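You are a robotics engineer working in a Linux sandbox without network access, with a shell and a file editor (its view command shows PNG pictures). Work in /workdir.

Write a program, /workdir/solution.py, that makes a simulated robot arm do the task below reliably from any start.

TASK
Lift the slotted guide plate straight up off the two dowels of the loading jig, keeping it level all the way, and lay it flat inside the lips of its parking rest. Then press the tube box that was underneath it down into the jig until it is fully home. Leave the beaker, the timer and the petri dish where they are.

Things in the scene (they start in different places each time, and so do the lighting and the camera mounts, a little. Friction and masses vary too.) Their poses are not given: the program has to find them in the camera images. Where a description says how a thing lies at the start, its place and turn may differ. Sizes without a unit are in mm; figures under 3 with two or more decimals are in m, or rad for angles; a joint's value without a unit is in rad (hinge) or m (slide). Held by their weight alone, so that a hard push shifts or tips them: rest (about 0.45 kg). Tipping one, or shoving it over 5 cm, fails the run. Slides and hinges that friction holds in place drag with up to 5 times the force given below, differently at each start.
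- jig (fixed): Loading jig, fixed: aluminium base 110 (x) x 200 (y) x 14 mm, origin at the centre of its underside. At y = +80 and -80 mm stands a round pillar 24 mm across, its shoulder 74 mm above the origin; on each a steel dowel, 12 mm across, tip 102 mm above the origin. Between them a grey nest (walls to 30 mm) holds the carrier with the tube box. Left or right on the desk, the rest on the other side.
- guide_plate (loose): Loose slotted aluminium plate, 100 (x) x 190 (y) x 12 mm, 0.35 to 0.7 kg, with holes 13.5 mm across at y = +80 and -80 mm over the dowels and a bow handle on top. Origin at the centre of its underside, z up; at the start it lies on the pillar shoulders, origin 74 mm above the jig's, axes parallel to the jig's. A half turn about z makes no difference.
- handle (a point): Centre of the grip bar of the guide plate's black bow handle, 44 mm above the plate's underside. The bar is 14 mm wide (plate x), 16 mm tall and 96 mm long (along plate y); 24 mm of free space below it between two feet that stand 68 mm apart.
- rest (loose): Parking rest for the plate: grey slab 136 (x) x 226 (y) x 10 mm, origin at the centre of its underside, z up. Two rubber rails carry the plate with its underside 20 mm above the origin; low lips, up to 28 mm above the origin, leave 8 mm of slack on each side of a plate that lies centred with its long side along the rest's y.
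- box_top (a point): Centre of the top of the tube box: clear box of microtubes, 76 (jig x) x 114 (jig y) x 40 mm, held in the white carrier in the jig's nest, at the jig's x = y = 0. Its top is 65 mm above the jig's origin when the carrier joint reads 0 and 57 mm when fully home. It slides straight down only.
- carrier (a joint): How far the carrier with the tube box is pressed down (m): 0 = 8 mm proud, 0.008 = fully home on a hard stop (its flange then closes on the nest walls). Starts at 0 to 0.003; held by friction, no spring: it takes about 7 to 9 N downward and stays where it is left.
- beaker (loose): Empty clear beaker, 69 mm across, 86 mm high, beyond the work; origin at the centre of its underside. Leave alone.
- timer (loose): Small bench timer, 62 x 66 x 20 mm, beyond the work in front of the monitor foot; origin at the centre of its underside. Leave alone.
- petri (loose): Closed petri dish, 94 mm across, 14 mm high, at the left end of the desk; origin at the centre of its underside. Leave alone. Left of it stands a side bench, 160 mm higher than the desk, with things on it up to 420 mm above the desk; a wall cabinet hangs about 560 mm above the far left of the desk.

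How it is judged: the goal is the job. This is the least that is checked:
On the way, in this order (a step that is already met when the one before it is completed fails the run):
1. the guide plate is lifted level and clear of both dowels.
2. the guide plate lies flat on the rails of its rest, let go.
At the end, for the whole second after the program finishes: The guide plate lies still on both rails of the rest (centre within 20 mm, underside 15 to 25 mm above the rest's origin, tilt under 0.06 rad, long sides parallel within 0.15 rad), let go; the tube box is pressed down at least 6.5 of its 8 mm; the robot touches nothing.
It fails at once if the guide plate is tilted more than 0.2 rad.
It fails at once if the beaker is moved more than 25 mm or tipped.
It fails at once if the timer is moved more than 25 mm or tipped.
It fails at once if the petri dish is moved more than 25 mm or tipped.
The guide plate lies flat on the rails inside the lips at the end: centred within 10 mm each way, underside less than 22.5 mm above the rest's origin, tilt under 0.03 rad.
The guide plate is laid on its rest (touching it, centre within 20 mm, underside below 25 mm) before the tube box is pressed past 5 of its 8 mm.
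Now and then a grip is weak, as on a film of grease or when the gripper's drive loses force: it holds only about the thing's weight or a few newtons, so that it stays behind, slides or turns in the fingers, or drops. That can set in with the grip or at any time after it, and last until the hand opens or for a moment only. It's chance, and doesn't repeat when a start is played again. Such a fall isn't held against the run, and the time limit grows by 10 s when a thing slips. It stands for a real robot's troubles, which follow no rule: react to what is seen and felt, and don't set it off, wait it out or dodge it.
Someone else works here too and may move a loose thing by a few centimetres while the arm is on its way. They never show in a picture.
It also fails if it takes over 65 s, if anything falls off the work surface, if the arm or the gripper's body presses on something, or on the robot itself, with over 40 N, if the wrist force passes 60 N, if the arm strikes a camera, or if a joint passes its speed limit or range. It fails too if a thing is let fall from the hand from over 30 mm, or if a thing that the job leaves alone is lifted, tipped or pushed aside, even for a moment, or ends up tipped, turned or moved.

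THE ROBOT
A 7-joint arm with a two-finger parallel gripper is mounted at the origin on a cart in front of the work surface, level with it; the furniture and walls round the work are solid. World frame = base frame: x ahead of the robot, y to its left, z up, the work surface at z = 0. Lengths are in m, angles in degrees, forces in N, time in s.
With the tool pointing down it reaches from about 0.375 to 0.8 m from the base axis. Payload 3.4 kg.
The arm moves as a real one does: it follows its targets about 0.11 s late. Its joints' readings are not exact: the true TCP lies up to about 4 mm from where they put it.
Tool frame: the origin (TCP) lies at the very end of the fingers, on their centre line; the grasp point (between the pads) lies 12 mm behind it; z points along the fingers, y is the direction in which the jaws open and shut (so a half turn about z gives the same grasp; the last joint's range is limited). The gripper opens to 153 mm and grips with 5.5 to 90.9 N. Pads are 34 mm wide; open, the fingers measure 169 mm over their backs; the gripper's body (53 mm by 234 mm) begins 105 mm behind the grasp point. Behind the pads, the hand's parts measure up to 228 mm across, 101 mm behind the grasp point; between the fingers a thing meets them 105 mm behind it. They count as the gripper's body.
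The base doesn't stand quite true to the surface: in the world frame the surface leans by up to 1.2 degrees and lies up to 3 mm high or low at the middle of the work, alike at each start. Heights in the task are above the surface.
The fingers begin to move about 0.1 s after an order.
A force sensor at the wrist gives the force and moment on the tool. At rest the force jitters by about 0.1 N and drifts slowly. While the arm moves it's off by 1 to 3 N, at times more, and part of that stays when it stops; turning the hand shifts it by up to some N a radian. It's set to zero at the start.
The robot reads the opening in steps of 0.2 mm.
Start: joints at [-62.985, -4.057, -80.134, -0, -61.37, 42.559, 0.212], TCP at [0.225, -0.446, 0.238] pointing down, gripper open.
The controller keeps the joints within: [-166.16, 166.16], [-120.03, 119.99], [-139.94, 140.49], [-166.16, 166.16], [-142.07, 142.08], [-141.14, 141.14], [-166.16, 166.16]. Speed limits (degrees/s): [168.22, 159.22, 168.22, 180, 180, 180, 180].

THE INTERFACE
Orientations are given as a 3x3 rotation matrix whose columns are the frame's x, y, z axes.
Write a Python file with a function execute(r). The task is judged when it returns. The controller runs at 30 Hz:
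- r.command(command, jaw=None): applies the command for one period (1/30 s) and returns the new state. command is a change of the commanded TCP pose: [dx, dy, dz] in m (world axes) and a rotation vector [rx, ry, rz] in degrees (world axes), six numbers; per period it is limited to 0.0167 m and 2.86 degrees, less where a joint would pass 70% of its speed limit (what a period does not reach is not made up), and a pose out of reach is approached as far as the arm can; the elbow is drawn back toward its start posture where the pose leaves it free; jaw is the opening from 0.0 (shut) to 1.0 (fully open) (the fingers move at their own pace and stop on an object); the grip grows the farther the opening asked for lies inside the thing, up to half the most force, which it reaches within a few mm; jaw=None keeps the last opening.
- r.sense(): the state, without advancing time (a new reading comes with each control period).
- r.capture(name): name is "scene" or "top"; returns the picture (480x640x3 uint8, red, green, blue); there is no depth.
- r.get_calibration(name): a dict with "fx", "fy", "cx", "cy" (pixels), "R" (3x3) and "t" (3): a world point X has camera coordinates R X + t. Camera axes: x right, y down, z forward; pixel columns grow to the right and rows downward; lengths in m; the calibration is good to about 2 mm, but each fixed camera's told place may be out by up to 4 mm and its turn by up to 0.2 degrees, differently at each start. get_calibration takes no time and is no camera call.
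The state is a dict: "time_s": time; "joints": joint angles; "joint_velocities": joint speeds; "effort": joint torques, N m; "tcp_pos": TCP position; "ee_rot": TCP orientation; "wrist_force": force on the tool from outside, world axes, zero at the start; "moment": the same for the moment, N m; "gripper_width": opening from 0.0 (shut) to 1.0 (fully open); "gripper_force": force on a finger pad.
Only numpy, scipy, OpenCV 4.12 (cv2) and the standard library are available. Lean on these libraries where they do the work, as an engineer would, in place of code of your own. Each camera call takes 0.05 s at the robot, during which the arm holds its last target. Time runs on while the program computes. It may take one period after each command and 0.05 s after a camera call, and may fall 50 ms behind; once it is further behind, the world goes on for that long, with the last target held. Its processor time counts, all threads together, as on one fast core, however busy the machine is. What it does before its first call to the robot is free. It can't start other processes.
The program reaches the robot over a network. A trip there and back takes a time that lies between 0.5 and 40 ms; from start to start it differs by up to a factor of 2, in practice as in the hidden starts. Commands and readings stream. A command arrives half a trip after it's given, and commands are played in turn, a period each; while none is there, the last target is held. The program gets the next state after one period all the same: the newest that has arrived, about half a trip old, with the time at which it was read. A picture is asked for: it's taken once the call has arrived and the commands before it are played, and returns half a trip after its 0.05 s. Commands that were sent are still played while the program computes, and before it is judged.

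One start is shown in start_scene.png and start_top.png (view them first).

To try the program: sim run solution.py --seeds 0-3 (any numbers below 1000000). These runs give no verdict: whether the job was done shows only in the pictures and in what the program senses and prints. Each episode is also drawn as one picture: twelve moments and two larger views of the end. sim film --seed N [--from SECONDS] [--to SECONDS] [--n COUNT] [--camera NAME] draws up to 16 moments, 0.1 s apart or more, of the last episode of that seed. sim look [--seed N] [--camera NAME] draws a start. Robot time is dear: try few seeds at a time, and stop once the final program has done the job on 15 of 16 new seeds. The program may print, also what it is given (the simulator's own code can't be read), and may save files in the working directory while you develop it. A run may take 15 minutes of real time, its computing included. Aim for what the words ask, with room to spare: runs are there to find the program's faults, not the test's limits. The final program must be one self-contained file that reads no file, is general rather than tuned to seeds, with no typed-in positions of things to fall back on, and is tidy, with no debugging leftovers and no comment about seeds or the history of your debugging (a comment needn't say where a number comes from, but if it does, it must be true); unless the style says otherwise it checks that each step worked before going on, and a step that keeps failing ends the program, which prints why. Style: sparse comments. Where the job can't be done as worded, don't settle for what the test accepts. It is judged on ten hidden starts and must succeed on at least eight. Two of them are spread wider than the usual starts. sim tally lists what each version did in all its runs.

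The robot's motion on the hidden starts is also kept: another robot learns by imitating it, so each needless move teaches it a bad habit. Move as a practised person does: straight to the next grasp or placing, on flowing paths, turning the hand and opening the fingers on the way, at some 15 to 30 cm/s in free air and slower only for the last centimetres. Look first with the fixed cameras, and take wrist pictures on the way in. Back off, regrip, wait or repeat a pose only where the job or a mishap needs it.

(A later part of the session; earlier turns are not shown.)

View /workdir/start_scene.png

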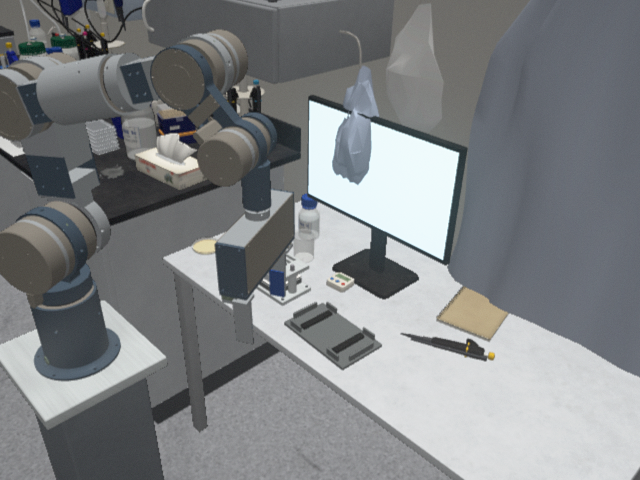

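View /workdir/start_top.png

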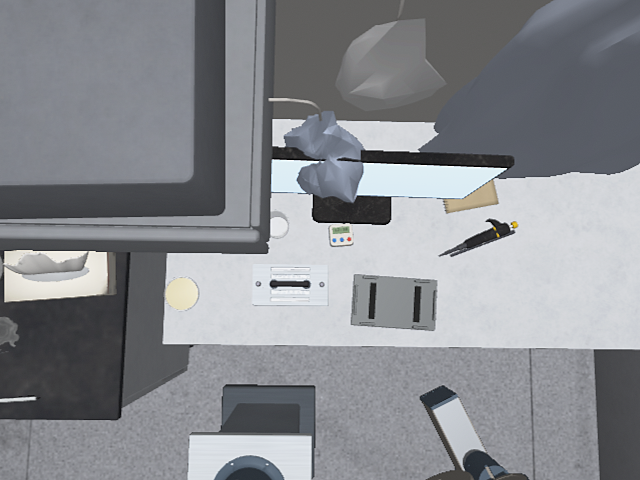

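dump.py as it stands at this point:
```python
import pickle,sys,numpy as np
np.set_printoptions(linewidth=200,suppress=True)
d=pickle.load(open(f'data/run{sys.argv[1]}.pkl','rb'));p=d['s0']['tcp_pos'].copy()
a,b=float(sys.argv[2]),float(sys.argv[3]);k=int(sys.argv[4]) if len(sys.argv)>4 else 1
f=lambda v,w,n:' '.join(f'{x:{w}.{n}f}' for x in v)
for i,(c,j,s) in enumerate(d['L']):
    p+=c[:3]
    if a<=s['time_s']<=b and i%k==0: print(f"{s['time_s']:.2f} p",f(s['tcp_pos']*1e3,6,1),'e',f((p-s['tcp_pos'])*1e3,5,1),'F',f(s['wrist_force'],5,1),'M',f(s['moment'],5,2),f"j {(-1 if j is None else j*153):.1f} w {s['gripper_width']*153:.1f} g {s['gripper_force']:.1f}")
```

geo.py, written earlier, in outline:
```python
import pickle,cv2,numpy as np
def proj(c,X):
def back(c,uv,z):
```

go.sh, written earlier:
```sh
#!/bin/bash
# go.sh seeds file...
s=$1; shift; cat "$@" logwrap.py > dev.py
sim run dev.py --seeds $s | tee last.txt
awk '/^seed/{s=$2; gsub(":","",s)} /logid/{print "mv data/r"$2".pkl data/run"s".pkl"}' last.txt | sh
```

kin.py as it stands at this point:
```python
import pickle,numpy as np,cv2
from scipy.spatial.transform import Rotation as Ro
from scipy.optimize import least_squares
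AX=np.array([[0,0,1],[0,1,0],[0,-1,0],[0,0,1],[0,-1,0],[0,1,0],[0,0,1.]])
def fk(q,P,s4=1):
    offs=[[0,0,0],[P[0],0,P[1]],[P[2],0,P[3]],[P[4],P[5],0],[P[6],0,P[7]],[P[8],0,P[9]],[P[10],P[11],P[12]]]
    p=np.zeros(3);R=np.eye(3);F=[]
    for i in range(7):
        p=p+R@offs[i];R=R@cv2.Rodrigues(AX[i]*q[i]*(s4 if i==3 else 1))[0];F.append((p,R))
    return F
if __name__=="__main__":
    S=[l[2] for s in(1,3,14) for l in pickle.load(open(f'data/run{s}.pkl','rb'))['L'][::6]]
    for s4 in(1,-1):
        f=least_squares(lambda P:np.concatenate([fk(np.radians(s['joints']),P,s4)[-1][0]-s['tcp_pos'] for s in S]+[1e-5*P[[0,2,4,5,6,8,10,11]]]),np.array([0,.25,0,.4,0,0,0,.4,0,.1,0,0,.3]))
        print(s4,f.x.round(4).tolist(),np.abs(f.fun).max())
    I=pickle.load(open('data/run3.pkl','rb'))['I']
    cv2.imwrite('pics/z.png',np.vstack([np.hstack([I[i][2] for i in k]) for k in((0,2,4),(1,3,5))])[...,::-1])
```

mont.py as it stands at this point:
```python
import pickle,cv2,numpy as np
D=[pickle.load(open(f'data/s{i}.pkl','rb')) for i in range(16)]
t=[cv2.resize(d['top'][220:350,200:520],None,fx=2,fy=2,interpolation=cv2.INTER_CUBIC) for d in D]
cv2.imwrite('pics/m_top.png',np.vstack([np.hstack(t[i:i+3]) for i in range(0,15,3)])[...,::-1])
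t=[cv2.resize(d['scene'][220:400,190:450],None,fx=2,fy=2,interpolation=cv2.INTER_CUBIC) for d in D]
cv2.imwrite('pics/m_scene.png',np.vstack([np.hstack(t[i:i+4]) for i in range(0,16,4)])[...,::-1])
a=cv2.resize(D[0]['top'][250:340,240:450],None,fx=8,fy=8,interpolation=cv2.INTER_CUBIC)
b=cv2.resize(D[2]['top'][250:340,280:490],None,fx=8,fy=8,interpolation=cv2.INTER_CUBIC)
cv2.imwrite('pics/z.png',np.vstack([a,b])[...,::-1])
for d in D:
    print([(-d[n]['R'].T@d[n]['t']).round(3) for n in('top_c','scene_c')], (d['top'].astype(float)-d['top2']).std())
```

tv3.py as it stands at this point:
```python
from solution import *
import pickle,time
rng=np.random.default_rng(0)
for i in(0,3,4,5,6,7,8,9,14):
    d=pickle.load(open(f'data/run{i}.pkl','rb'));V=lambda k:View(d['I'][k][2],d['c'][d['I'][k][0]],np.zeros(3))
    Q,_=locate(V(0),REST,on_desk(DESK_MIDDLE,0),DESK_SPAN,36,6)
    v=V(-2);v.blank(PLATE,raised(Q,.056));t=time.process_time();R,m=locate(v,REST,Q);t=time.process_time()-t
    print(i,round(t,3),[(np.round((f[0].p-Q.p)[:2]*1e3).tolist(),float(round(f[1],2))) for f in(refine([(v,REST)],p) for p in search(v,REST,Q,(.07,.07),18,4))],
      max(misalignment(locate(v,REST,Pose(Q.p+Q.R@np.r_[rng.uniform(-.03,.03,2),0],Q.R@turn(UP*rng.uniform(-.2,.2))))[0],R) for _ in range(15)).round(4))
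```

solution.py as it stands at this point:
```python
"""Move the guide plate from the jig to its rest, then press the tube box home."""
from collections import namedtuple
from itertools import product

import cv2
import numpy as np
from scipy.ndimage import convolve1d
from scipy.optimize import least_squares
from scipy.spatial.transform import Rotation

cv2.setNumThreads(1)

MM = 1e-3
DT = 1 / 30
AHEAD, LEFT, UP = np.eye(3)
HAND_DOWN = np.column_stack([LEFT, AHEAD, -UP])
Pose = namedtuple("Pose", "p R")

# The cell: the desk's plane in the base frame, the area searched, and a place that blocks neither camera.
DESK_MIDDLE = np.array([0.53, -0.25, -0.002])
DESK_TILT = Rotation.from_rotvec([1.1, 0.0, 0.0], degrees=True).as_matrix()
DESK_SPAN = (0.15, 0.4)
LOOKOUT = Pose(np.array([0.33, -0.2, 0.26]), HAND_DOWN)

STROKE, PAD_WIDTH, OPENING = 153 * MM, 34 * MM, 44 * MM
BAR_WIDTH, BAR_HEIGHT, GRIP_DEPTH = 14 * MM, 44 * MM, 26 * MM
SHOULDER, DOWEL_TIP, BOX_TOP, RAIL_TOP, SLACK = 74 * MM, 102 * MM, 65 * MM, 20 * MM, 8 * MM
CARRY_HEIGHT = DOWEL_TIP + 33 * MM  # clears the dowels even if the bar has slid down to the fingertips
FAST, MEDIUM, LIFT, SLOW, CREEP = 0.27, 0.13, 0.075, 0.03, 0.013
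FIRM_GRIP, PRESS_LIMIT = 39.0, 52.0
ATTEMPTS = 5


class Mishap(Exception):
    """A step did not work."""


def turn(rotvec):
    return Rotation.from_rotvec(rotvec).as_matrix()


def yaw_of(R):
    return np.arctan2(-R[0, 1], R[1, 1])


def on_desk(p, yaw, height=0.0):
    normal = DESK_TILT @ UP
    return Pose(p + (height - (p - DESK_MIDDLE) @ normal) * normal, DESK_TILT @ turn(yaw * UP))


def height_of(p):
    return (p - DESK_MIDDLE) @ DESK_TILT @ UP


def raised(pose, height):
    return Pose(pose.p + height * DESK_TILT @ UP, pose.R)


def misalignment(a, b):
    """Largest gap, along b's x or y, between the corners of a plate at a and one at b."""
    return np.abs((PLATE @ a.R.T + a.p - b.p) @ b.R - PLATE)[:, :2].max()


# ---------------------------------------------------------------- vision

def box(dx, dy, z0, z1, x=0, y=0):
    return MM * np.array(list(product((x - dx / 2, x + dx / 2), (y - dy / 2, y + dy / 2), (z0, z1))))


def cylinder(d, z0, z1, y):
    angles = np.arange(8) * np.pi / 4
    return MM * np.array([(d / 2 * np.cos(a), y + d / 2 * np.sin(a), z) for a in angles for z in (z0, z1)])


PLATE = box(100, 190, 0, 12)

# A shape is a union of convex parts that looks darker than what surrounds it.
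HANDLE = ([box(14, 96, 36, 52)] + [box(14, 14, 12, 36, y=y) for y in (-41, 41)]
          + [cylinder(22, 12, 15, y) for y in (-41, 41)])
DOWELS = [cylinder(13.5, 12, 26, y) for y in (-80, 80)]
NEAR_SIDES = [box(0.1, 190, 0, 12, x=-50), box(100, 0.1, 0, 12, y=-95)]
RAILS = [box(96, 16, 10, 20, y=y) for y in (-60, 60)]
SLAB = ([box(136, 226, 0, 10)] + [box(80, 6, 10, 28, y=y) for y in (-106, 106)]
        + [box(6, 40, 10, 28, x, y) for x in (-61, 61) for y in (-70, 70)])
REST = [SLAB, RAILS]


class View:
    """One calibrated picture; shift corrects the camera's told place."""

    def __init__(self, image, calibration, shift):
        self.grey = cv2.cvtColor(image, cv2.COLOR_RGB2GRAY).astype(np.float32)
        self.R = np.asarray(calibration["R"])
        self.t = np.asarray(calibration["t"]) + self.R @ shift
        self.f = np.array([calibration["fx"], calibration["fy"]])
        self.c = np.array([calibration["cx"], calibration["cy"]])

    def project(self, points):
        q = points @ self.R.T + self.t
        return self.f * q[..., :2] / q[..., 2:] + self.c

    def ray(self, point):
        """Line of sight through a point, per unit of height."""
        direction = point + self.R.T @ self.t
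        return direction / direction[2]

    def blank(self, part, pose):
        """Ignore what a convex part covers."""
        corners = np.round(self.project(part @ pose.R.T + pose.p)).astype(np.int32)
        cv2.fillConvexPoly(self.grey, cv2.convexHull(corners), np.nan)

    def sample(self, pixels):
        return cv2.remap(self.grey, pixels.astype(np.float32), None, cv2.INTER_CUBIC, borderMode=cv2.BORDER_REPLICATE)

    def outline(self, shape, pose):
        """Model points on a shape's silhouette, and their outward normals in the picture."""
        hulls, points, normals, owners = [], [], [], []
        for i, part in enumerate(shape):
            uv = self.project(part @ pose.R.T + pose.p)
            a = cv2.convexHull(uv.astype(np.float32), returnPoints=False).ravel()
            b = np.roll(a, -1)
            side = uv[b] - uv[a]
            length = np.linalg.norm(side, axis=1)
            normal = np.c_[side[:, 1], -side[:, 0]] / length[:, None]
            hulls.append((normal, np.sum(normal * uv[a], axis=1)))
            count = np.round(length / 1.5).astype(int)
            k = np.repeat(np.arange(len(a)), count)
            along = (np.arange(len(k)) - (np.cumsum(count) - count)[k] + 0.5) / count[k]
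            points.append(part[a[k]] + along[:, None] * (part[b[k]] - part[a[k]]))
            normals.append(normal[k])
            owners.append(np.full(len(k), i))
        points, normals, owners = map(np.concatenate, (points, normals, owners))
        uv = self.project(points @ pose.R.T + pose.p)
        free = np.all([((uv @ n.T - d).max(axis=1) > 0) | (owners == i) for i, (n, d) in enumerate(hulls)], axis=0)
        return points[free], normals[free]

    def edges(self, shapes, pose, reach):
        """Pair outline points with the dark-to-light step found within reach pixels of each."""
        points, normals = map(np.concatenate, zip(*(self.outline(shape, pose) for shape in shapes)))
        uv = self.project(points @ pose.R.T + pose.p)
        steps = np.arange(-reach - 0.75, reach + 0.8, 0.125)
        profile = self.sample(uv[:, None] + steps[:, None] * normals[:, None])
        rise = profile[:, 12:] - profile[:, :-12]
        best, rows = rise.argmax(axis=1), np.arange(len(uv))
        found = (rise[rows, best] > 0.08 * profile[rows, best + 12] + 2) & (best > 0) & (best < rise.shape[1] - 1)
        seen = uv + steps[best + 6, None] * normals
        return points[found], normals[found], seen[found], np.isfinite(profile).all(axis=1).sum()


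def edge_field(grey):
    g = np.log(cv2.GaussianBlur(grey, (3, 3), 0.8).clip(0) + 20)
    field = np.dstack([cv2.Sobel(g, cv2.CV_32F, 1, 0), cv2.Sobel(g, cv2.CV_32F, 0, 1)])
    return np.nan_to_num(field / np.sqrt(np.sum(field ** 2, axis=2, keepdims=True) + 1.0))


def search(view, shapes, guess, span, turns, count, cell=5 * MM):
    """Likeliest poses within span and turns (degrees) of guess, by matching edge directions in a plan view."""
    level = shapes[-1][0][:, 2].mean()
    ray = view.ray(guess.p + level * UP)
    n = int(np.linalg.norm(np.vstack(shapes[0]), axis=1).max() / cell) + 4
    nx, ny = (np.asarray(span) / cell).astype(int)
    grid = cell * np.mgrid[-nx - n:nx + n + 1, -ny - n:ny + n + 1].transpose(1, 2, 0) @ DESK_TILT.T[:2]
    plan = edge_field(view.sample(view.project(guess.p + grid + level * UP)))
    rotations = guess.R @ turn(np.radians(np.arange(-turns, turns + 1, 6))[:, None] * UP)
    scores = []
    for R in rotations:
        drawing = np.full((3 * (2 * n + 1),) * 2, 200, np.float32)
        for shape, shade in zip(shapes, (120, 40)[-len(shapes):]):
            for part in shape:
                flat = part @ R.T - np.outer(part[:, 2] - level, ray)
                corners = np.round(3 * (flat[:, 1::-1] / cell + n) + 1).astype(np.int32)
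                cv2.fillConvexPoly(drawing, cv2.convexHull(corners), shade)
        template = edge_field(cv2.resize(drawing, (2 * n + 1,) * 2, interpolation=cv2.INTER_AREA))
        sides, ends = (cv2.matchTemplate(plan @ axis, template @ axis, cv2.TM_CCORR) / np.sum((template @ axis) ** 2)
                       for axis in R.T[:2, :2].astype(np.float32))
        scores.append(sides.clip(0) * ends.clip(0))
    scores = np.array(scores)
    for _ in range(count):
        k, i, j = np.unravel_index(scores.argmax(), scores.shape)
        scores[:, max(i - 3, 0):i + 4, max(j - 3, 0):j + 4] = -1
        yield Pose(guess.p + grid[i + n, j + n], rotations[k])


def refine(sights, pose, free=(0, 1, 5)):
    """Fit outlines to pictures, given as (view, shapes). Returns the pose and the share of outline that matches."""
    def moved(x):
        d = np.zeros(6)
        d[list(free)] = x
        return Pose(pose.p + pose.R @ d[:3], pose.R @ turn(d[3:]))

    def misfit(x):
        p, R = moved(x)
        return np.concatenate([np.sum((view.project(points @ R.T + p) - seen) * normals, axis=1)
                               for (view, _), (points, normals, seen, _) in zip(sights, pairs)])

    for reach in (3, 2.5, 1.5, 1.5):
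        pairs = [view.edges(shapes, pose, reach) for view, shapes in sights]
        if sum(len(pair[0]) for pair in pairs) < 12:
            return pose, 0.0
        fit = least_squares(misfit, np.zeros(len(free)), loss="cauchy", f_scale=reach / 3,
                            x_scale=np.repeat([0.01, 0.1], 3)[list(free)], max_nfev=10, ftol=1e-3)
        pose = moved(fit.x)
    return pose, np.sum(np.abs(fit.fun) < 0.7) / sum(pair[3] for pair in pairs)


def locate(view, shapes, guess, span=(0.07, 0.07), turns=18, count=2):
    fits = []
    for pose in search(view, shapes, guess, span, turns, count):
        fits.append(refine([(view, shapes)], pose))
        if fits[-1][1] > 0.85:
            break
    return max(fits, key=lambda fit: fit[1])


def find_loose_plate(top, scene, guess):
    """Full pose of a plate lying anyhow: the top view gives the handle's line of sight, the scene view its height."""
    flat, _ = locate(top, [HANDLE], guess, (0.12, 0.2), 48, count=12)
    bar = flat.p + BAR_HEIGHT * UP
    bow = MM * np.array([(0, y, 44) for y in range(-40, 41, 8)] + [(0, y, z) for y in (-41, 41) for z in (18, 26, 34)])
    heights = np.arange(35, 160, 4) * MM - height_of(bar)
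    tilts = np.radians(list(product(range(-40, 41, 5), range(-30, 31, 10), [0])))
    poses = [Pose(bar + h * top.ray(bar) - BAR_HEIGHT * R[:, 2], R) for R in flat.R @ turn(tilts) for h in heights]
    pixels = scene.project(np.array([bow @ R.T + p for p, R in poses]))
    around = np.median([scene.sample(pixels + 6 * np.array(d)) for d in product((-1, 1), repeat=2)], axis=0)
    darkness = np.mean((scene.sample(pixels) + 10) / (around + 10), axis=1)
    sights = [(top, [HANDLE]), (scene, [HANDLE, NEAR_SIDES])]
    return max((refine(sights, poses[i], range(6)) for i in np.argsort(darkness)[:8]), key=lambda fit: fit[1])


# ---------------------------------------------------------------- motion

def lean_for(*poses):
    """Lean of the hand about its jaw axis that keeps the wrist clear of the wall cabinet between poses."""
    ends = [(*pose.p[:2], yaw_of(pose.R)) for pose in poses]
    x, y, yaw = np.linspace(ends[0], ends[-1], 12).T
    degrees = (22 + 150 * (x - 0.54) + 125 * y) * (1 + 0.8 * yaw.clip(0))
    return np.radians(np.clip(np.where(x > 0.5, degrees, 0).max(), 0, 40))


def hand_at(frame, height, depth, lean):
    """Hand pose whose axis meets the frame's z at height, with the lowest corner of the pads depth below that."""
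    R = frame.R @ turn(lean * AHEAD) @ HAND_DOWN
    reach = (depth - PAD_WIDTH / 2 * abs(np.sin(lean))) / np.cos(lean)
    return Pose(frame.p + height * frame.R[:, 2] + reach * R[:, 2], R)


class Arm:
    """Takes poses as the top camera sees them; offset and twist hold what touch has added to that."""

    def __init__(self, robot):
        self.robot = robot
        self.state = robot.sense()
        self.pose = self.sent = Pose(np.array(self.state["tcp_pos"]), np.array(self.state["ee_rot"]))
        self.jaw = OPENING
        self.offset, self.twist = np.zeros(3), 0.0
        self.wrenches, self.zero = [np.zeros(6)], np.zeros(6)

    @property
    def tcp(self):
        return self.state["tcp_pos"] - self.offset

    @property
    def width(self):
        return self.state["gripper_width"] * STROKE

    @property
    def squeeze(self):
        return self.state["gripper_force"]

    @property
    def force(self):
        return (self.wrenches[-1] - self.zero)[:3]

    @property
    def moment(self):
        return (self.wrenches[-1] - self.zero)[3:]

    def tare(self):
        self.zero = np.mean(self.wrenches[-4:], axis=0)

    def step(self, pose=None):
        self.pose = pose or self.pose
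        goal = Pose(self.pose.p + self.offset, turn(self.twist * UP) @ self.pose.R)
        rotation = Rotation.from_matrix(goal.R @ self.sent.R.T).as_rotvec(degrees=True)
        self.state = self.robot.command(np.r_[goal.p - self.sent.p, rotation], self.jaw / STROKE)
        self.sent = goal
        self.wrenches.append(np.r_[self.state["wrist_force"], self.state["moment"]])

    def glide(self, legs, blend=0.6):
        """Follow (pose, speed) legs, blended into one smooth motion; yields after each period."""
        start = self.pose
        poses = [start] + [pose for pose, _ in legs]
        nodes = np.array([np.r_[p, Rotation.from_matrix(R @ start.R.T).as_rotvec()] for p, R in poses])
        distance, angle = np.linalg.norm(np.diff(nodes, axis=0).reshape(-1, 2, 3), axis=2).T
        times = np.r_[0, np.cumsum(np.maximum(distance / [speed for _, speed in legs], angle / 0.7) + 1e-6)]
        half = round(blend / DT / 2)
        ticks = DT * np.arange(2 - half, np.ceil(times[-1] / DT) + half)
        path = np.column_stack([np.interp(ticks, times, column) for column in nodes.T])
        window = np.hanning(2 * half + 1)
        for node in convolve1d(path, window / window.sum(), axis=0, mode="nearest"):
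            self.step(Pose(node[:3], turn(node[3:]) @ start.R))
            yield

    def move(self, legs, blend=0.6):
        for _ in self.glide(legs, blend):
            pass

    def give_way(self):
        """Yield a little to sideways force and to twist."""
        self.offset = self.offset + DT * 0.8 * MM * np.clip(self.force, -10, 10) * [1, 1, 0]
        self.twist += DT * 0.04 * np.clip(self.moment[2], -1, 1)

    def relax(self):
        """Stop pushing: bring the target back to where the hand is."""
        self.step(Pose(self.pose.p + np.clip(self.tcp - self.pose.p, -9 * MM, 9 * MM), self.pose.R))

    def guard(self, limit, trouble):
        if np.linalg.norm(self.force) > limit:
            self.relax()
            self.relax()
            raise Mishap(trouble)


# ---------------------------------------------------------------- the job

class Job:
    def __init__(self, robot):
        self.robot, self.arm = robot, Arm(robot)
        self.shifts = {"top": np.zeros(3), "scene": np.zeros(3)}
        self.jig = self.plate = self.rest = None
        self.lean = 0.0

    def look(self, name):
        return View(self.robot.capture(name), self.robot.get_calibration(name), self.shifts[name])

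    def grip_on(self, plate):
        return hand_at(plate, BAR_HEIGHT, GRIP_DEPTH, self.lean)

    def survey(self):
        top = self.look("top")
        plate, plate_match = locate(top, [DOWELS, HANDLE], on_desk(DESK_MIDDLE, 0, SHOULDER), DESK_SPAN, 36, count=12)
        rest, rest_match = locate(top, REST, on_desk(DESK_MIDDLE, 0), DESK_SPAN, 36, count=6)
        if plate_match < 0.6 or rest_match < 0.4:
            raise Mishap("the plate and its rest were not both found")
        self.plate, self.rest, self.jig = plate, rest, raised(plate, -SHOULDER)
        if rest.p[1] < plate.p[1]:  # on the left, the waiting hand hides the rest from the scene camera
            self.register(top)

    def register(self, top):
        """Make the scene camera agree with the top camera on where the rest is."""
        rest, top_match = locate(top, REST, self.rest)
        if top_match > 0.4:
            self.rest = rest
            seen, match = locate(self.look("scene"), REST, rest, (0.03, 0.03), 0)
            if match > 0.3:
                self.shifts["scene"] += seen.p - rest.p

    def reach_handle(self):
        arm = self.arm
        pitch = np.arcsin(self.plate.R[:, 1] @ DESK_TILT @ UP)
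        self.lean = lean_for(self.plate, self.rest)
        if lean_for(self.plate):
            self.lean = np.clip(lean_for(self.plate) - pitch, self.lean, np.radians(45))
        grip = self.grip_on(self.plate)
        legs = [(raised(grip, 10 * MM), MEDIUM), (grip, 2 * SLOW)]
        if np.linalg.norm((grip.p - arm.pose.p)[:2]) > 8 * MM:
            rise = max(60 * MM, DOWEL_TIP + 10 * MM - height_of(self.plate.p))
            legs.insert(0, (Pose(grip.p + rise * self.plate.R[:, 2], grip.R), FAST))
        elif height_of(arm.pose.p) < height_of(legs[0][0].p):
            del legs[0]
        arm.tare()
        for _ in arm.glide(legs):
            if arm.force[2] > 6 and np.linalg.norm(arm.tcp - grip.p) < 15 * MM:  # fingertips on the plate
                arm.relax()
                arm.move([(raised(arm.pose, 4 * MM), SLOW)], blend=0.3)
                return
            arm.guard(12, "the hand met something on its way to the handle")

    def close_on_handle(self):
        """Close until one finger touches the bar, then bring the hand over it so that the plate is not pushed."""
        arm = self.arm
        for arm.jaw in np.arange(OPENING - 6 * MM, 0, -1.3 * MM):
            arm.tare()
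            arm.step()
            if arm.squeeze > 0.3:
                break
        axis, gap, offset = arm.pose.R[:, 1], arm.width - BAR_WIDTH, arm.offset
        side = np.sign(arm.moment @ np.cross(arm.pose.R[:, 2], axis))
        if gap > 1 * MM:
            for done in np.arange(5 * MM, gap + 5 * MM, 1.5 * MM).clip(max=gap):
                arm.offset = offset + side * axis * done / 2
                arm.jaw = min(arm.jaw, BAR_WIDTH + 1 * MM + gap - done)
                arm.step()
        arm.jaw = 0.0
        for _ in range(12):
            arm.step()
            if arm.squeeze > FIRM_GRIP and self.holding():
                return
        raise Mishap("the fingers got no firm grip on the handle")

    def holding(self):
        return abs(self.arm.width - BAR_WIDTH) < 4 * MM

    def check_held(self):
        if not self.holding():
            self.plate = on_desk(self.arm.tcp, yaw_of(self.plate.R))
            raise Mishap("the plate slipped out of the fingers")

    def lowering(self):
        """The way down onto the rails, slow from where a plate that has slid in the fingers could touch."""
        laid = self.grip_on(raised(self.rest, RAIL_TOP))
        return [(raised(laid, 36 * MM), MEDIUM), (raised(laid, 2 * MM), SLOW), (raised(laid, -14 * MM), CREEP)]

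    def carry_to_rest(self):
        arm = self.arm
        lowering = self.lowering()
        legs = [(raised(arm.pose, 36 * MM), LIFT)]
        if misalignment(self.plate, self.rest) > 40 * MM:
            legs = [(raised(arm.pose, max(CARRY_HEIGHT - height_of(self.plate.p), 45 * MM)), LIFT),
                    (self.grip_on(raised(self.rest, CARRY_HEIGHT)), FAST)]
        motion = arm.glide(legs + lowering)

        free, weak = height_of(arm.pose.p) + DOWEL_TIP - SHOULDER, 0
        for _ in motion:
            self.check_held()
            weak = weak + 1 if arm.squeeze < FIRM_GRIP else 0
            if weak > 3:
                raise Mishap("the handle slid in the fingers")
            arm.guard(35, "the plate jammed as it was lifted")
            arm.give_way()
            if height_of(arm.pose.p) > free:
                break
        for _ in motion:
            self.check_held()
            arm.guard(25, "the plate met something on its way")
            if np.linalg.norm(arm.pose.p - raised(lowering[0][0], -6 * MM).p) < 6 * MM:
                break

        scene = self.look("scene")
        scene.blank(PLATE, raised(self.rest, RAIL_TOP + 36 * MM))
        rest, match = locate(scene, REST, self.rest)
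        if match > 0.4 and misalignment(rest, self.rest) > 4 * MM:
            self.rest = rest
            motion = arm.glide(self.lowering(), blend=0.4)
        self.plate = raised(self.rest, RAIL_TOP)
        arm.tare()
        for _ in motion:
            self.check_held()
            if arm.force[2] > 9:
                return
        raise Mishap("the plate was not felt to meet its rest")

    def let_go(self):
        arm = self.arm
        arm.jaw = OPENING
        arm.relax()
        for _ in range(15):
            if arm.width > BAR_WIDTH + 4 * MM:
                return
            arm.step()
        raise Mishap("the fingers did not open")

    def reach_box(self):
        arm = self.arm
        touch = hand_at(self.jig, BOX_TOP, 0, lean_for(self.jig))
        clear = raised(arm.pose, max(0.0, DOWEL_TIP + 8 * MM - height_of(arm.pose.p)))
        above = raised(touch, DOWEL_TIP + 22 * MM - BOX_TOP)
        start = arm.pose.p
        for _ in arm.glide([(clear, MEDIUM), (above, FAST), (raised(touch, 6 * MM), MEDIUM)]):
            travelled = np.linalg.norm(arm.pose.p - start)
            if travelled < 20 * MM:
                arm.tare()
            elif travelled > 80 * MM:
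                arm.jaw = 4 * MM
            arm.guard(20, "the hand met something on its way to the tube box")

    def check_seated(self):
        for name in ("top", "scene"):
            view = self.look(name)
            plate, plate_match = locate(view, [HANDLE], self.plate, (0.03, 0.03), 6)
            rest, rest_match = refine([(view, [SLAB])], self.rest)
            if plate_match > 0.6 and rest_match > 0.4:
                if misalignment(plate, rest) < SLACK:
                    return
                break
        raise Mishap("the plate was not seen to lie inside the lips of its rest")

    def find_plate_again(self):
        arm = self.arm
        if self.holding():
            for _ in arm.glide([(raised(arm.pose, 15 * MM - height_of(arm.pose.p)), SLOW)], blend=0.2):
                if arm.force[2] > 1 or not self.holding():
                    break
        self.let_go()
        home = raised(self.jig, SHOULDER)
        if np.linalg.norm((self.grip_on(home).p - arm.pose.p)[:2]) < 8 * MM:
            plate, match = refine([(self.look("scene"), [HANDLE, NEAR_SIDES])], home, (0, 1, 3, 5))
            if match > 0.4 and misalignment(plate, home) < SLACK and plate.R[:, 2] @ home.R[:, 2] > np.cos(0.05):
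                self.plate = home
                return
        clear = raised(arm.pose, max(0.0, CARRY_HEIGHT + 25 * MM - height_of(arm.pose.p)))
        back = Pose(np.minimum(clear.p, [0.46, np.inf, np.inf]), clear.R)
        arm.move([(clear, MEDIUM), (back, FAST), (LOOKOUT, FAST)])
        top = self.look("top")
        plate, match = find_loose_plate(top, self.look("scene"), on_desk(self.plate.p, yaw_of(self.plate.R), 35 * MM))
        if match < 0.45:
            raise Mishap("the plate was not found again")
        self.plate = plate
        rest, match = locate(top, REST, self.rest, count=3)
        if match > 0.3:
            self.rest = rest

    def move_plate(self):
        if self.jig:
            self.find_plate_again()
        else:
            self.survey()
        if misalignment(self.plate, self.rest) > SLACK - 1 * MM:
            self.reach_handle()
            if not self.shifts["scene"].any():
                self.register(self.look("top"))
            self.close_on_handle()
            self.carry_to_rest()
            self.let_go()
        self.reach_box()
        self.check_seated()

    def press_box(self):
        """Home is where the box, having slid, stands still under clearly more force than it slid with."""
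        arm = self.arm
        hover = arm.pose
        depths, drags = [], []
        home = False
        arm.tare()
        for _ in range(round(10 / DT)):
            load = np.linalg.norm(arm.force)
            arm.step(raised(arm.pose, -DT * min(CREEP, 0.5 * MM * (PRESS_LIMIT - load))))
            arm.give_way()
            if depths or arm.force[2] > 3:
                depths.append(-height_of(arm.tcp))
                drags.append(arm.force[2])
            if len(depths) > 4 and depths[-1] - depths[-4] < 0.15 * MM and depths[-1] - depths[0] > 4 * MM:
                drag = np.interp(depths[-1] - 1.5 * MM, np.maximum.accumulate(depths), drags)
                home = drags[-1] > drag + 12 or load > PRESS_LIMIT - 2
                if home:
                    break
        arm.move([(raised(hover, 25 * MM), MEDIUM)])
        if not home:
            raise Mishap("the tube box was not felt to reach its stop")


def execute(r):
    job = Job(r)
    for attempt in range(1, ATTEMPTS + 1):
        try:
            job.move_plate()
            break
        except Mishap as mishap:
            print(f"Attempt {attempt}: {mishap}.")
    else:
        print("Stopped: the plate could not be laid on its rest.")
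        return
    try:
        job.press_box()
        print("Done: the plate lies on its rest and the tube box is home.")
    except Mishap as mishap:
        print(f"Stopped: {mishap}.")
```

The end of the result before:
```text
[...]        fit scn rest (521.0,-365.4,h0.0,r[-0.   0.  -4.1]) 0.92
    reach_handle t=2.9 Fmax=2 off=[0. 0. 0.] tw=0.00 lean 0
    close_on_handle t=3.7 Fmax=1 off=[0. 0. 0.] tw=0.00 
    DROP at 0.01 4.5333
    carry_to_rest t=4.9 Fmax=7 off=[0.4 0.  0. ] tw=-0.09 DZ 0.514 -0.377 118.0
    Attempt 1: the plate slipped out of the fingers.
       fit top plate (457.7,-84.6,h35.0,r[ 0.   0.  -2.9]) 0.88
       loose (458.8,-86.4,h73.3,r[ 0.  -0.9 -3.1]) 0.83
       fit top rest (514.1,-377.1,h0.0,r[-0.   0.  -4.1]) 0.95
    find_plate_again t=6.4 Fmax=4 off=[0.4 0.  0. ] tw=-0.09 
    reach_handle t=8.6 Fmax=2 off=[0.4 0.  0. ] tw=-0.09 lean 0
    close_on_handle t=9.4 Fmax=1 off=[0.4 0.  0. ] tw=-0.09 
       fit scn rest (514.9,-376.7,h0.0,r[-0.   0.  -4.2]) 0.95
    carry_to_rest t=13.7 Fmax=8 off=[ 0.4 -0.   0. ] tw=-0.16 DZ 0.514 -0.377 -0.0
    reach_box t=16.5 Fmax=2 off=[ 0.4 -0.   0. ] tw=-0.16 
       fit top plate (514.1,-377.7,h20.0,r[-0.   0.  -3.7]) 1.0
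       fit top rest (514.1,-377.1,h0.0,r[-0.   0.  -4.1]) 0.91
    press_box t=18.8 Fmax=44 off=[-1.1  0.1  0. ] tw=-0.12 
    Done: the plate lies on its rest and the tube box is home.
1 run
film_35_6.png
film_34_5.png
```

```bash
cd /workdir; sed -i 's/if match > 0.4 and misalignment(rest/if match > 0.55 and misalignment(rest/; s/fits\[-1\]\[1\] > 0.85/fits[-1][1] > 0.8/' solution.py
F='fit.*(top|scn) (rest|plate).* 0\.[0-4][0-9]?$|drawn|logid|close_on|press_box'
for c in "4 .08" "0 .25" "9 .22" "14 .9"; do set -- $c; echo "FRAC,HMIN,HMAX=$2,0,1" > par.py; ./go.sh $1 solution.py par.py inject.py trace.py | sed -n '1,2p;/DROP/,$p' | grep -v -E "$F"; done
cat > lk.py <<'E'
import pickle,numpy as np,cv2,sys
o=[]
for s in sys.argv[1:]:
    d=pickle.load(open(f'data/run{s}.pkl','rb'));I=d['I']
    k=[i for i in range(3,len(I)-1) if I[i][0]=='top' and I[i+1][0]=='scene'][0]
    o.append(np.vstack([cv2.resize(I[k+1][2][200:380,190:420],None,fx=2,fy=2,interpolation=2),cv2.resize(I[k][2][220:340,240:470],None,fx=2,fy=2,interpolation=2)]))
cv2.imwrite('pics/z.png',np.hstack(o)[...,::-1])
E
python3 lk.py 4 0 9 14
```

View /workdir/pics/z.png

```text
seed 4: ran (41.71 s, 0.71 s of it while the program computed)
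  peaks (forces smoothed over 0.04 s; joint_speed as a share of its limit): {'wrist_N': 40.13, 'joint_speed': 0.31}
    DROP at 0.09 5.05
    carry_to_rest t=5.4 Fmax=7 off=[ 2.4 -0.5 -0. ] tw=-0.04 DZ 0.492 -0.432 120.2
    Attempt 1: the plate slipped out of the fingers.
       fit top plate (543.0,-232.8,h35.0,r[ -0.    0.  -50.5]) 0.77
       fit top plate (422.3,-191.0,h35.0,r[-0.  -0.   0.1]) 0.7
       fit top plate (422.3,-219.7,h35.0,r[-0.   0.   0.3]) 0.66
       fit top plate (556.8,-221.5,h35.0,r[ -0.    0.  -50.3]) 0.56
       loose (529.9,-220.5,h18.3,r[  9.7  21.6 -50. ]) 0.79
       fit top rest (492.4,-434.9,h0.0,r[ 0.   0.  -8.3]) 0.94
    find_plate_again t=7.0 Fmax=5 off=[ 2.4 -0.5 -0. ] tw=-0.04 
    reach_handle t=10.1 Fmax=2 off=[ 2.4 -0.5 -0. ] tw=-0.04 lean 0
    carry_to_rest t=11.2 Fmax=1 off=[ 3.5 -1.8 -0.7] tw=-0.02 DZ 0.492 -0.435 0.9
    Attempt 2: the handle slid in the fingers.
       fit top plate (539.9,-235.3,h35.0,r[ -0.   -0.  -50.6]) 0.81
       loose (529.5,-220.8,h18.1,r[  9.4  21.4 -50.2]) 0.81
       fit top rest (492.4,-434.9,h0.0,r[-0.   0.  -8.3]) 0.95
    find_plate_again t=14.9 Fmax=9 off=[ 3.5 -1.8 -0.7] tw=-0.02 
    reach_handle t=17.9 Fmax=2 off=[ 3.5 -1.8 -0.7] tw=-0.02 lean 0
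       fit scn rest (493.4,-433.8,h0.0,r[-0.  0. -8.]) 0.84
    carry_to_rest t=24.0 Fmax=7 off=[ 3.7 -2.1 -0.7] tw=-0.03 DZ 0.492 -0.435 -1.3
    reach_box t=26.9 Fmax=5 off=[ 3.7 -2.1 -0.7] tw=-0.03 
       fit top plate (483.8,-433.0,h20.0,r[-0.   0.  -8.4]) 0.98
       fit top rest (491.6,-435.0,h0.0,r[-0.   0.  -8.2]) 0.92
    Attempt 3: the plate was not seen to lie inside the lips of its rest.
       fit top plate (484.0,-430.4,h35.0,r[-0.   0.  -8.4]) 0.94
       loose (483.9,-433.8,h18.9,r[-0.1 -0.1 -8. ]) 0.82
       fit top rest (491.6,-434.9,h0.0,r[-0.   0.  -8.2]) 0.62
    find_plate_again t=29.2 Fmax=2 off=[ 3.7 -2.1 -0.7] tw=-0.03 
    reach_handle t=32.0 Fmax=2 off=[ 3.7 -2.1 -0.7] tw=-0.03 lean 0
       fit scn rest (491.4,-433.7,h0.0,r[-0.   0.  -7.7]) 0.83
    carry_to_rest t=35.2 Fmax=7 off=[ 4.4 -2.3 -0.7] tw=-0.06 DZ 0.492 -0.435 -1.0
    reach_box t=38.1 Fmax=2 off=[ 4.4 -2.3 -0.7] tw=-0.06 
       fit top plate (491.1,-435.0,h20.0,r[-0.   0.  -8.3]) 1.0
       fit top rest (490.4,-434.8,h0.0,r[-0.  0. -8.]) 0.92
    Done: the plate lies on its rest and the tube box is home.
1 run
seed 0: ran (22.02 s, 0.37 s of it while the program computed)
  peaks (forces smoothed over 0.04 s; joint_speed as a share of its limit): {'wrist_N': 37.81, 'joint_speed': 0.39}
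    DROP at 0.26 5.7417
    carry_to_rest t=6.1 Fmax=5 off=[-2.8  0.7  0. ] tw=-0.01 DZ 0.473 -0.369 119.6
    Attempt 1: the plate slipped out of the fingers.
       fit top plate (521.2,-190.0,h35.0,r[-0.   0.  -2.5]) 0.78
       fit top plate (422.6,-225.6,h35.0,r[ 0.  -0.   0.7]) 0.72
       fit top plate (422.6,-201.3,h35.0,r[0.  0.  0.1]) 0.69
       fit top plate (521.8,-173.4,h35.0,r[-0.   0.  -2.2]) 0.69
       fit top plate (519.8,-220.3,h35.0,r[-0.  -0.  -3.7]) 0.54
       loose (522.1,-173.4,h54.8,r[35.2 -1.4 -2. ]) 0.75
       fit top rest (474.5,-376.1,h-0.0,r[ 0.  -0.   4.1]) 0.99
    find_plate_again t=7.6 Fmax=5 off=[-2.8  0.7  0. ] tw=-0.01 
    reach_handle t=10.1 Fmax=2 off=[-2.8  0.7  0. ] tw=-0.01 lean 0
       fit scn rest (475.7,-375.4,h-0.0,r[ 0. -0.  4.]) 0.89
    carry_to_rest t=15.3 Fmax=10 off=[-2.1  0.7  0. ] tw=0.08 DZ 0.474 -0.376 -0.5
    reach_box t=18.3 Fmax=2 off=[-2.1  0.7  0. ] tw=0.08 
       fit top plate (472.9,-376.1,h20.0,r[-0.   0.   4.2]) 0.9
       fit top rest (474.5,-375.9,h-0.0,r[0.  0.  4.1]) 0.73
    Done: the plate lies on its rest and the tube box is home.
1 run
seed 9: ran (21.32 s, 0.26 s of it while the program computed)
  peaks (forces smoothed over 0.04 s; joint_speed as a share of its limit): {'wrist_N': 36.61, 'joint_speed': 0.31}
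    DROP at 0.22 4.9083
    carry_to_rest t=5.2 Fmax=8 off=[-1.9 -0.5 -0. ] tw=-0.07 DZ 0.493 -0.039 113.5
    Attempt 1: the plate slipped out of the fingers.
       fit top plate (534.1,-217.0,h35.0,r[-0.   0.  -1.4]) 0.78
       fit top plate (533.6,-186.2,h35.0,r[-0.  -0.   1.7]) 0.61
       fit top plate (533.9,-230.3,h35.0,r[-0.   0.  -0.6]) 0.7
       fit top plate (437.0,-195.2,h35.0,r[ 0.  -0.   1.7]) 0.61
       loose (532.5,-232.4,h57.7,r[-38.    0.2  -2.6]) 0.78
       fit top rest (492.4,-30.7,h-0.0,r[-0.   0.   8.7]) 0.88
    find_plate_again t=6.9 Fmax=4 off=[-1.9 -0.5 -0. ] tw=-0.07 
    reach_handle t=9.3 Fmax=2 off=[-1.9 -0.5 -0. ] tw=-0.07 lean 6
       fit scn rest (493.2,-29.9,h-0.0,r[-0.   0.   8.7]) 0.88
    carry_to_rest t=14.7 Fmax=10 off=[-4.8 -0.2 -0. ] tw=-0.04 DZ 0.492 -0.031 -0.6
    reach_box t=17.6 Fmax=2 off=[-4.8 -0.2 -0. ] tw=-0.04 
       fit top plate (491.8,-30.4,h20.0,r[-0.   0.   9.3]) 1.0
       fit top rest (492.5,-30.9,h-0.0,r[-0.   0.   8.6]) 0.79
    Done: the plate lies on its rest and the tube box is home.
1 run
seed 14: ran (20.84 s, 0.18 s of it while the program computed)
  peaks (forces smoothed over 0.04 s; joint_speed as a share of its limit): {'wrist_N': 36.87, 'joint_speed': 0.26}
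    DROP at 0.92 5.65
    carry_to_rest t=6.0 Fmax=5 off=[2.4 0.2 0. ] tw=0.00 DZ 0.584 -0.044 84.8
    Attempt 1: the plate slipped out of the fingers.
       fit top plate (588.8,-42.8,h35.0,r[-0.  -0.   2.7]) 0.93
       loose (592.8,-40.8,h22.7,r[ 0.2 -4.5  2.7]) 0.76
       fit top rest (583.9,-42.9,h-0.0,r[ 0. -0.  5.]) 0.64
    find_plate_again t=8.3 Fmax=3 off=[2.4 0.2 0. ] tw=0.00 
    reach_handle t=11.2 Fmax=2 off=[2.4 0.2 0. ] tw=0.00 lean 26
       fit scn rest (585.0,-41.8,h-0.0,r[ 0.  -0.   4.9]) 0.86
    carry_to_rest t=14.5 Fmax=15 off=[2.4 0.2 0. ] tw=0.00 DZ 0.584 -0.043 -1.2
    reach_box t=17.1 Fmax=2 off=[2.4 0.2 0. ] tw=0.00 
       fit top plate (583.8,-43.8,h20.0,r[-0.  -0.   5.4]) 1.0
       fit top rest (584.0,-42.8,h-0.0,r[-0. -0.  5.]) 0.92
    Done: the plate lies on its rest and the tube box is home.
1 run
Traceback (most recent call last):
  File "/workdir/lk.py", line 5, in <module>
    k=[i for i in range(3,len(I)-1) if I[i][0]=='top' and I[i+1][0]=='scene'][0]
      ~~~~~~~~~~~~~~~~~~~~~~~~~~~~~~~~~~~~~~~~~~~~~~~~~~~~~~~~~~~~~~~~~~~~~~~^^^
IndexError: list index out of range
```

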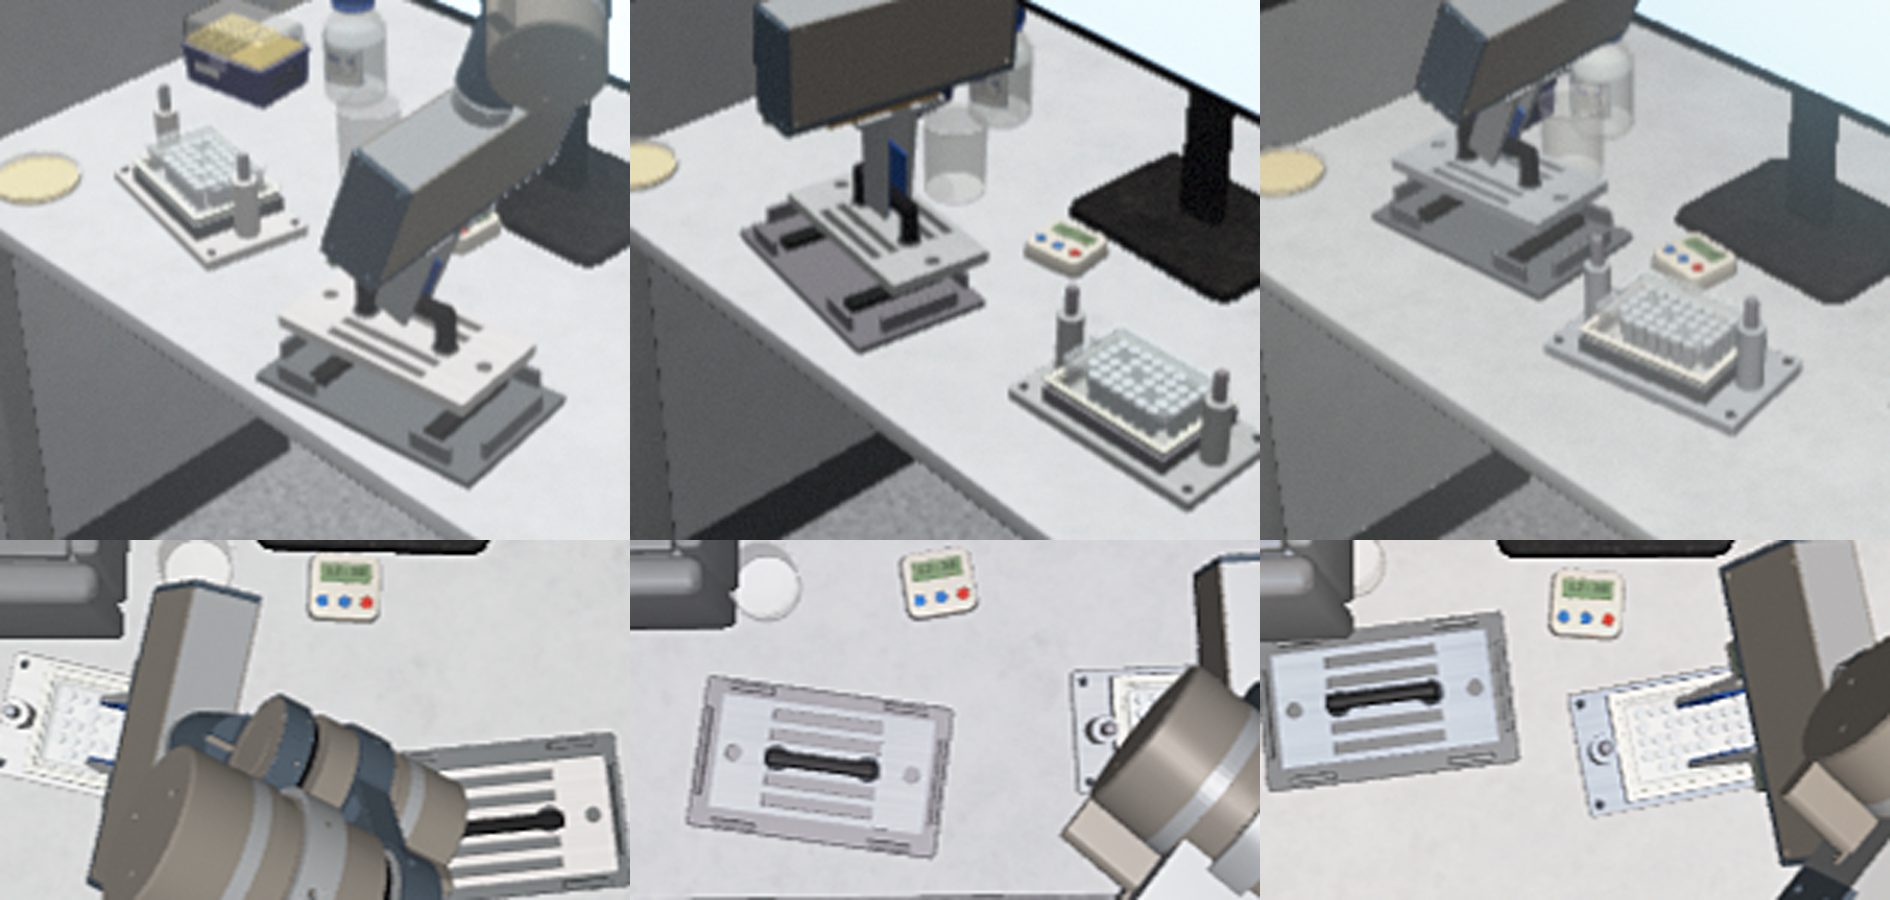

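```bash
cd /workdir; python3 dump.py 4 10.8 12.2 3; cat > e6.py <<'E'
exec(open('ed.py').read())
rep("PLATE = box(100, 190, 0, 12)\n","PLATE = box(100, 190, 0, 12)\nGRIPPER_BODY = box(65, 246, -220, -110)\n")
rep("seen[found], np.isfinite(profile).all(axis=1).sum()","seen[found], max(visible, len(uv) / 2)")
rep("        seen = uv + steps","        visible = np.isfinite(profile).all(axis=1).sum()\n        seen = uv + steps")
rep('''        return View(self.robot.capture(name), self.robot.get_calibration(name), self.shifts[name])
''','''        view = View(self.robot.capture(name), self.robot.get_calibration(name), self.shifts[name])
        view.blank(GRIPPER_BODY, self.arm.pose)
        return view
''')
rep('''    def survey(self)''','''    def over_plate(self):
        return np.linalg.norm((self.grip_on(self.plate).p - self.arm.pose.p)[:2]) < 8 * MM

    def survey(self)''')
rep("        if np.linalg.norm((grip.p - arm.pose.p)[:2]) > 8 * MM:","        if not self.over_plate():")
rep('''            self.plate = on_desk(self.arm.tcp, yaw_of(self.plate.R))
''','''            if not self.over_plate():
                self.plate = on_desk(self.arm.tcp, yaw_of(self.plate.R))
''')
between("        home = raised(self.jig, SHOULDER)","        clear = raised(arm.pose, max(0.0, CARRY",'''        if self.over_plate():
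            seen, match = refine([(self.look("scene"), [HANDLE, NEAR_SIDES])], self.plate, (0, 1, 3, 5))
            tipped = np.linalg.norm(seen.R[:, 2] - self.plate.R[:, 2])
            if match > 0.5 and misalignment(seen, self.plate) < 5 * MM and tipped < 0.04:
                return
''')
rep('''        touch = hand_at(self.jig, BOX_TOP, 0, lean_for(self.jig))
''','''        lean = lean_for(self.jig)
        aside = PAD_WIDTH * np.sin(lean) * self.jig.R[:, 1]  # leaning fingers press with a corner
        touch = hand_at(Pose(self.jig.p + aside, self.jig.R), BOX_TOP, 0, lean)
''')
rep("0.27, 0.13,","0.27, 0.16,")
rep("        arm.move([(raised(hover, 25","        arm.relax()\n        arm.move([(raised(hover, 25")
rep("round(10 / DT)","round(8 / DT)")
open('solution.py','w').write(s)
E
python3 e6.py; cat > tv4.py <<'E'
from solution import *
import pickle
from geo import back
for i,k in((4,2),(0,2),(9,3),(14,3),(5,3),(6,2)):
    d=pickle.load(open(f'data/run{i}.pkl','rb'));V=lambda k:View(d['I'][k][2],d['c'][d['I'][k][0]],np.zeros(3))
    v=V(k);v.blank(GRIPPER_BODY,LOOKOUT)
    print(i,sorted([(float(round(f[1],2)),np.round(f[0].p[:2]*1e3).tolist()) for f in(refine([(v,[HANDLE])],p) for p in search(v,[HANDLE],on_desk(np.array([.52,-.17,0]),0,.035),(.12,.2),48,12))])[::-1][:5])
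print('bottle',back(pickle.load(open('data/s3.pkl','rb'))['scene_c'],np.array([[313,237.]]),0))
E
python3 tv4.py
F='fit|drawn|logid|close_on|reach_'
echo "PRESS_LIMIT=36" > par.py; ./go.sh 11 solution.py par.py trace.py | grep -v -E "$F"; echo "PRESS_LIMIT=17" > par.py; ./go.sh 12 solution.py par.py trace.py | grep -v -E "$F"
```

```text
10.89 p  537.7 -227.6   32.9 e   0.2  -0.2  -0.3 F   1.2  -2.0  -2.4 M -1.14 -0.73  0.07 j 12.0 w 13.5 g 4.3
10.99 p  537.9 -227.8   32.7 e   0.0  -0.1  -0.1 F   0.6   0.5  -0.1 M -0.37 -0.36 -0.01 j 0.0 w 13.0 g 47.3
11.09 p  537.9 -227.8   32.6 e   0.1  -0.1   0.3 F   0.2   0.1  -0.1 M -0.41 -0.28  0.04 j 0.0 w 13.0 g 36.3
11.19 p  537.8 -227.8   32.6 e   0.1  -0.2   2.1 F   0.8  -0.2  -1.2 M -0.59 -0.49  0.00 j 0.0 w 13.2 g 19.7
11.29 p  537.8 -227.8   33.3 e   0.2  -0.2   0.4 F   0.3   1.0  -4.1 M -0.70 -0.67 -0.04 j 0.0 w 13.2 g 19.5
11.39 p  537.9 -227.9   33.5 e   0.0   0.0  -2.7 F   0.4   0.9  -4.2 M -0.75 -0.70 -0.06 j 0.0 w 13.2 g 19.5
11.49 p  538.1 -228.1   32.5 e  -0.1   0.2  -4.7 F   0.1  -0.1   0.4 M -0.43 -0.19  0.11 j 0.0 w 13.2 g 18.8
11.59 p  537.4 -227.4   30.1 e   0.6  -0.5   1.6 F   1.2  -0.1   8.8 M  0.32  0.05 -0.03 j 44.0 w 13.2 g 24.0
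11.69 p  537.8 -227.7   30.6 e   0.2  -0.2   1.2 F  -0.1   0.9   0.3 M -0.40 -0.32  0.00 j 44.0 w 19.3 g 0.0
11.79 p  538.2 -228.0   31.2 e  -0.3   0.1   0.9 F   0.5   0.6   0.4 M -0.43 -0.36 -0.01 j 44.0 w 37.9 g 0.0
11.89 p  538.2 -228.0   31.7 e  -0.2  -0.0   2.5 F   0.3   0.6   0.2 M -0.43 -0.37 -0.02 j 44.0 w 43.3 g 0.0
11.99 p  537.6 -227.8   33.6 e   0.3  -0.3   6.4 F   0.5   0.7  -0.2 M -0.43 -0.37 -0.01 j 44.0 w 43.9 g 0.0
12.09 p  537.2 -227.8   39.1 e   0.8  -0.5  10.7 F   0.5   0.6  -0.3 M -0.43 -0.38 -0.01 j 44.0 w 43.9 g 0.0
12.19 p  537.3 -228.3   49.0 e   0.6  -0.2  13.1 F   0.3   1.0  -0.1 M -0.43 -0.37 -0.01 j 44.0 w 43.9 g 0.0
4 [(0.79, [540.0, -235.0]), (0.4, [636.0, 25.0]), (0.34, [591.0, -231.0]), (0.34, [546.0, -178.0]), (0.34, [489.0, -225.0])]
0 [(0.8, [521.0, -190.0]), (0.68, [522.0, -173.0]), (0.49, [520.0, -219.0]), (0.39, [532.0, -346.0]), (0.37, [551.0, -119.0])]
9 [(0.74, [534.0, -217.0]), (0.72, [534.0, -230.0]), (0.55, [534.0, -180.0]), (0.49, [532.0, -266.0]), (0.41, [635.0, -164.0])]
14 [(0.93, [589.0, -43.0]), (0.53, [525.0, -111.0]), (0.52, [640.0, -102.0]), (0.51, [532.0, -37.0]), (0.48, [529.0, 5.0])]
5 [(0.85, [494.0, -216.0]), (0.58, [488.0, -243.0]), (0.56, [499.0, -190.0]), (0.41, [486.0, -256.0]), (0.39, [503.0, -168.0])]
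6 [(0.88, [458.0, -85.0]), (0.53, [460.0, -58.0]), (0.52, [454.0, -124.0]), (0.51, [574.0, -315.0]), (0.34, [426.0, -152.0])]
bottle [[0.81010548 0.04036022 0.        ]]
seed 11: ran (14.67 s, 0.06 s of it while the program computed)
  peaks (forces smoothed over 0.04 s; joint_speed as a share of its limit): {'wrist_N': 25.83, 'joint_speed': 0.27}
  printed:
    carry_to_rest t=8.2 Fmax=8 off=[ 4.8 -1.  -0. ] tw=-0.21 DZ 0.476 -0.467 -0.1
    press_box t=13.4 Fmax=27 off=[ 3.4 -1.3 -0. ] tw=-0.07 
    Done: the plate lies on its rest and the tube box is home.
1 run
seed 12: ran (15.81 s, 0.07 s of it while the program computed)
  peaks (forces smoothed over 0.04 s; joint_speed as a share of its limit): {'wrist_N': 14.76, 'joint_speed': 0.33}
  printed:
    carry_to_rest t=7.3 Fmax=10 off=[ 1.1 -0.9 -0. ] tw=-0.05 DZ 0.484 -0.042 -0.1
    press_box t=14.5 Fmax=15 off=[ 0.3  0.6 -0. ] tw=-0.02 
    Done: the plate lies on its rest and the tube box is home.
1 run
```

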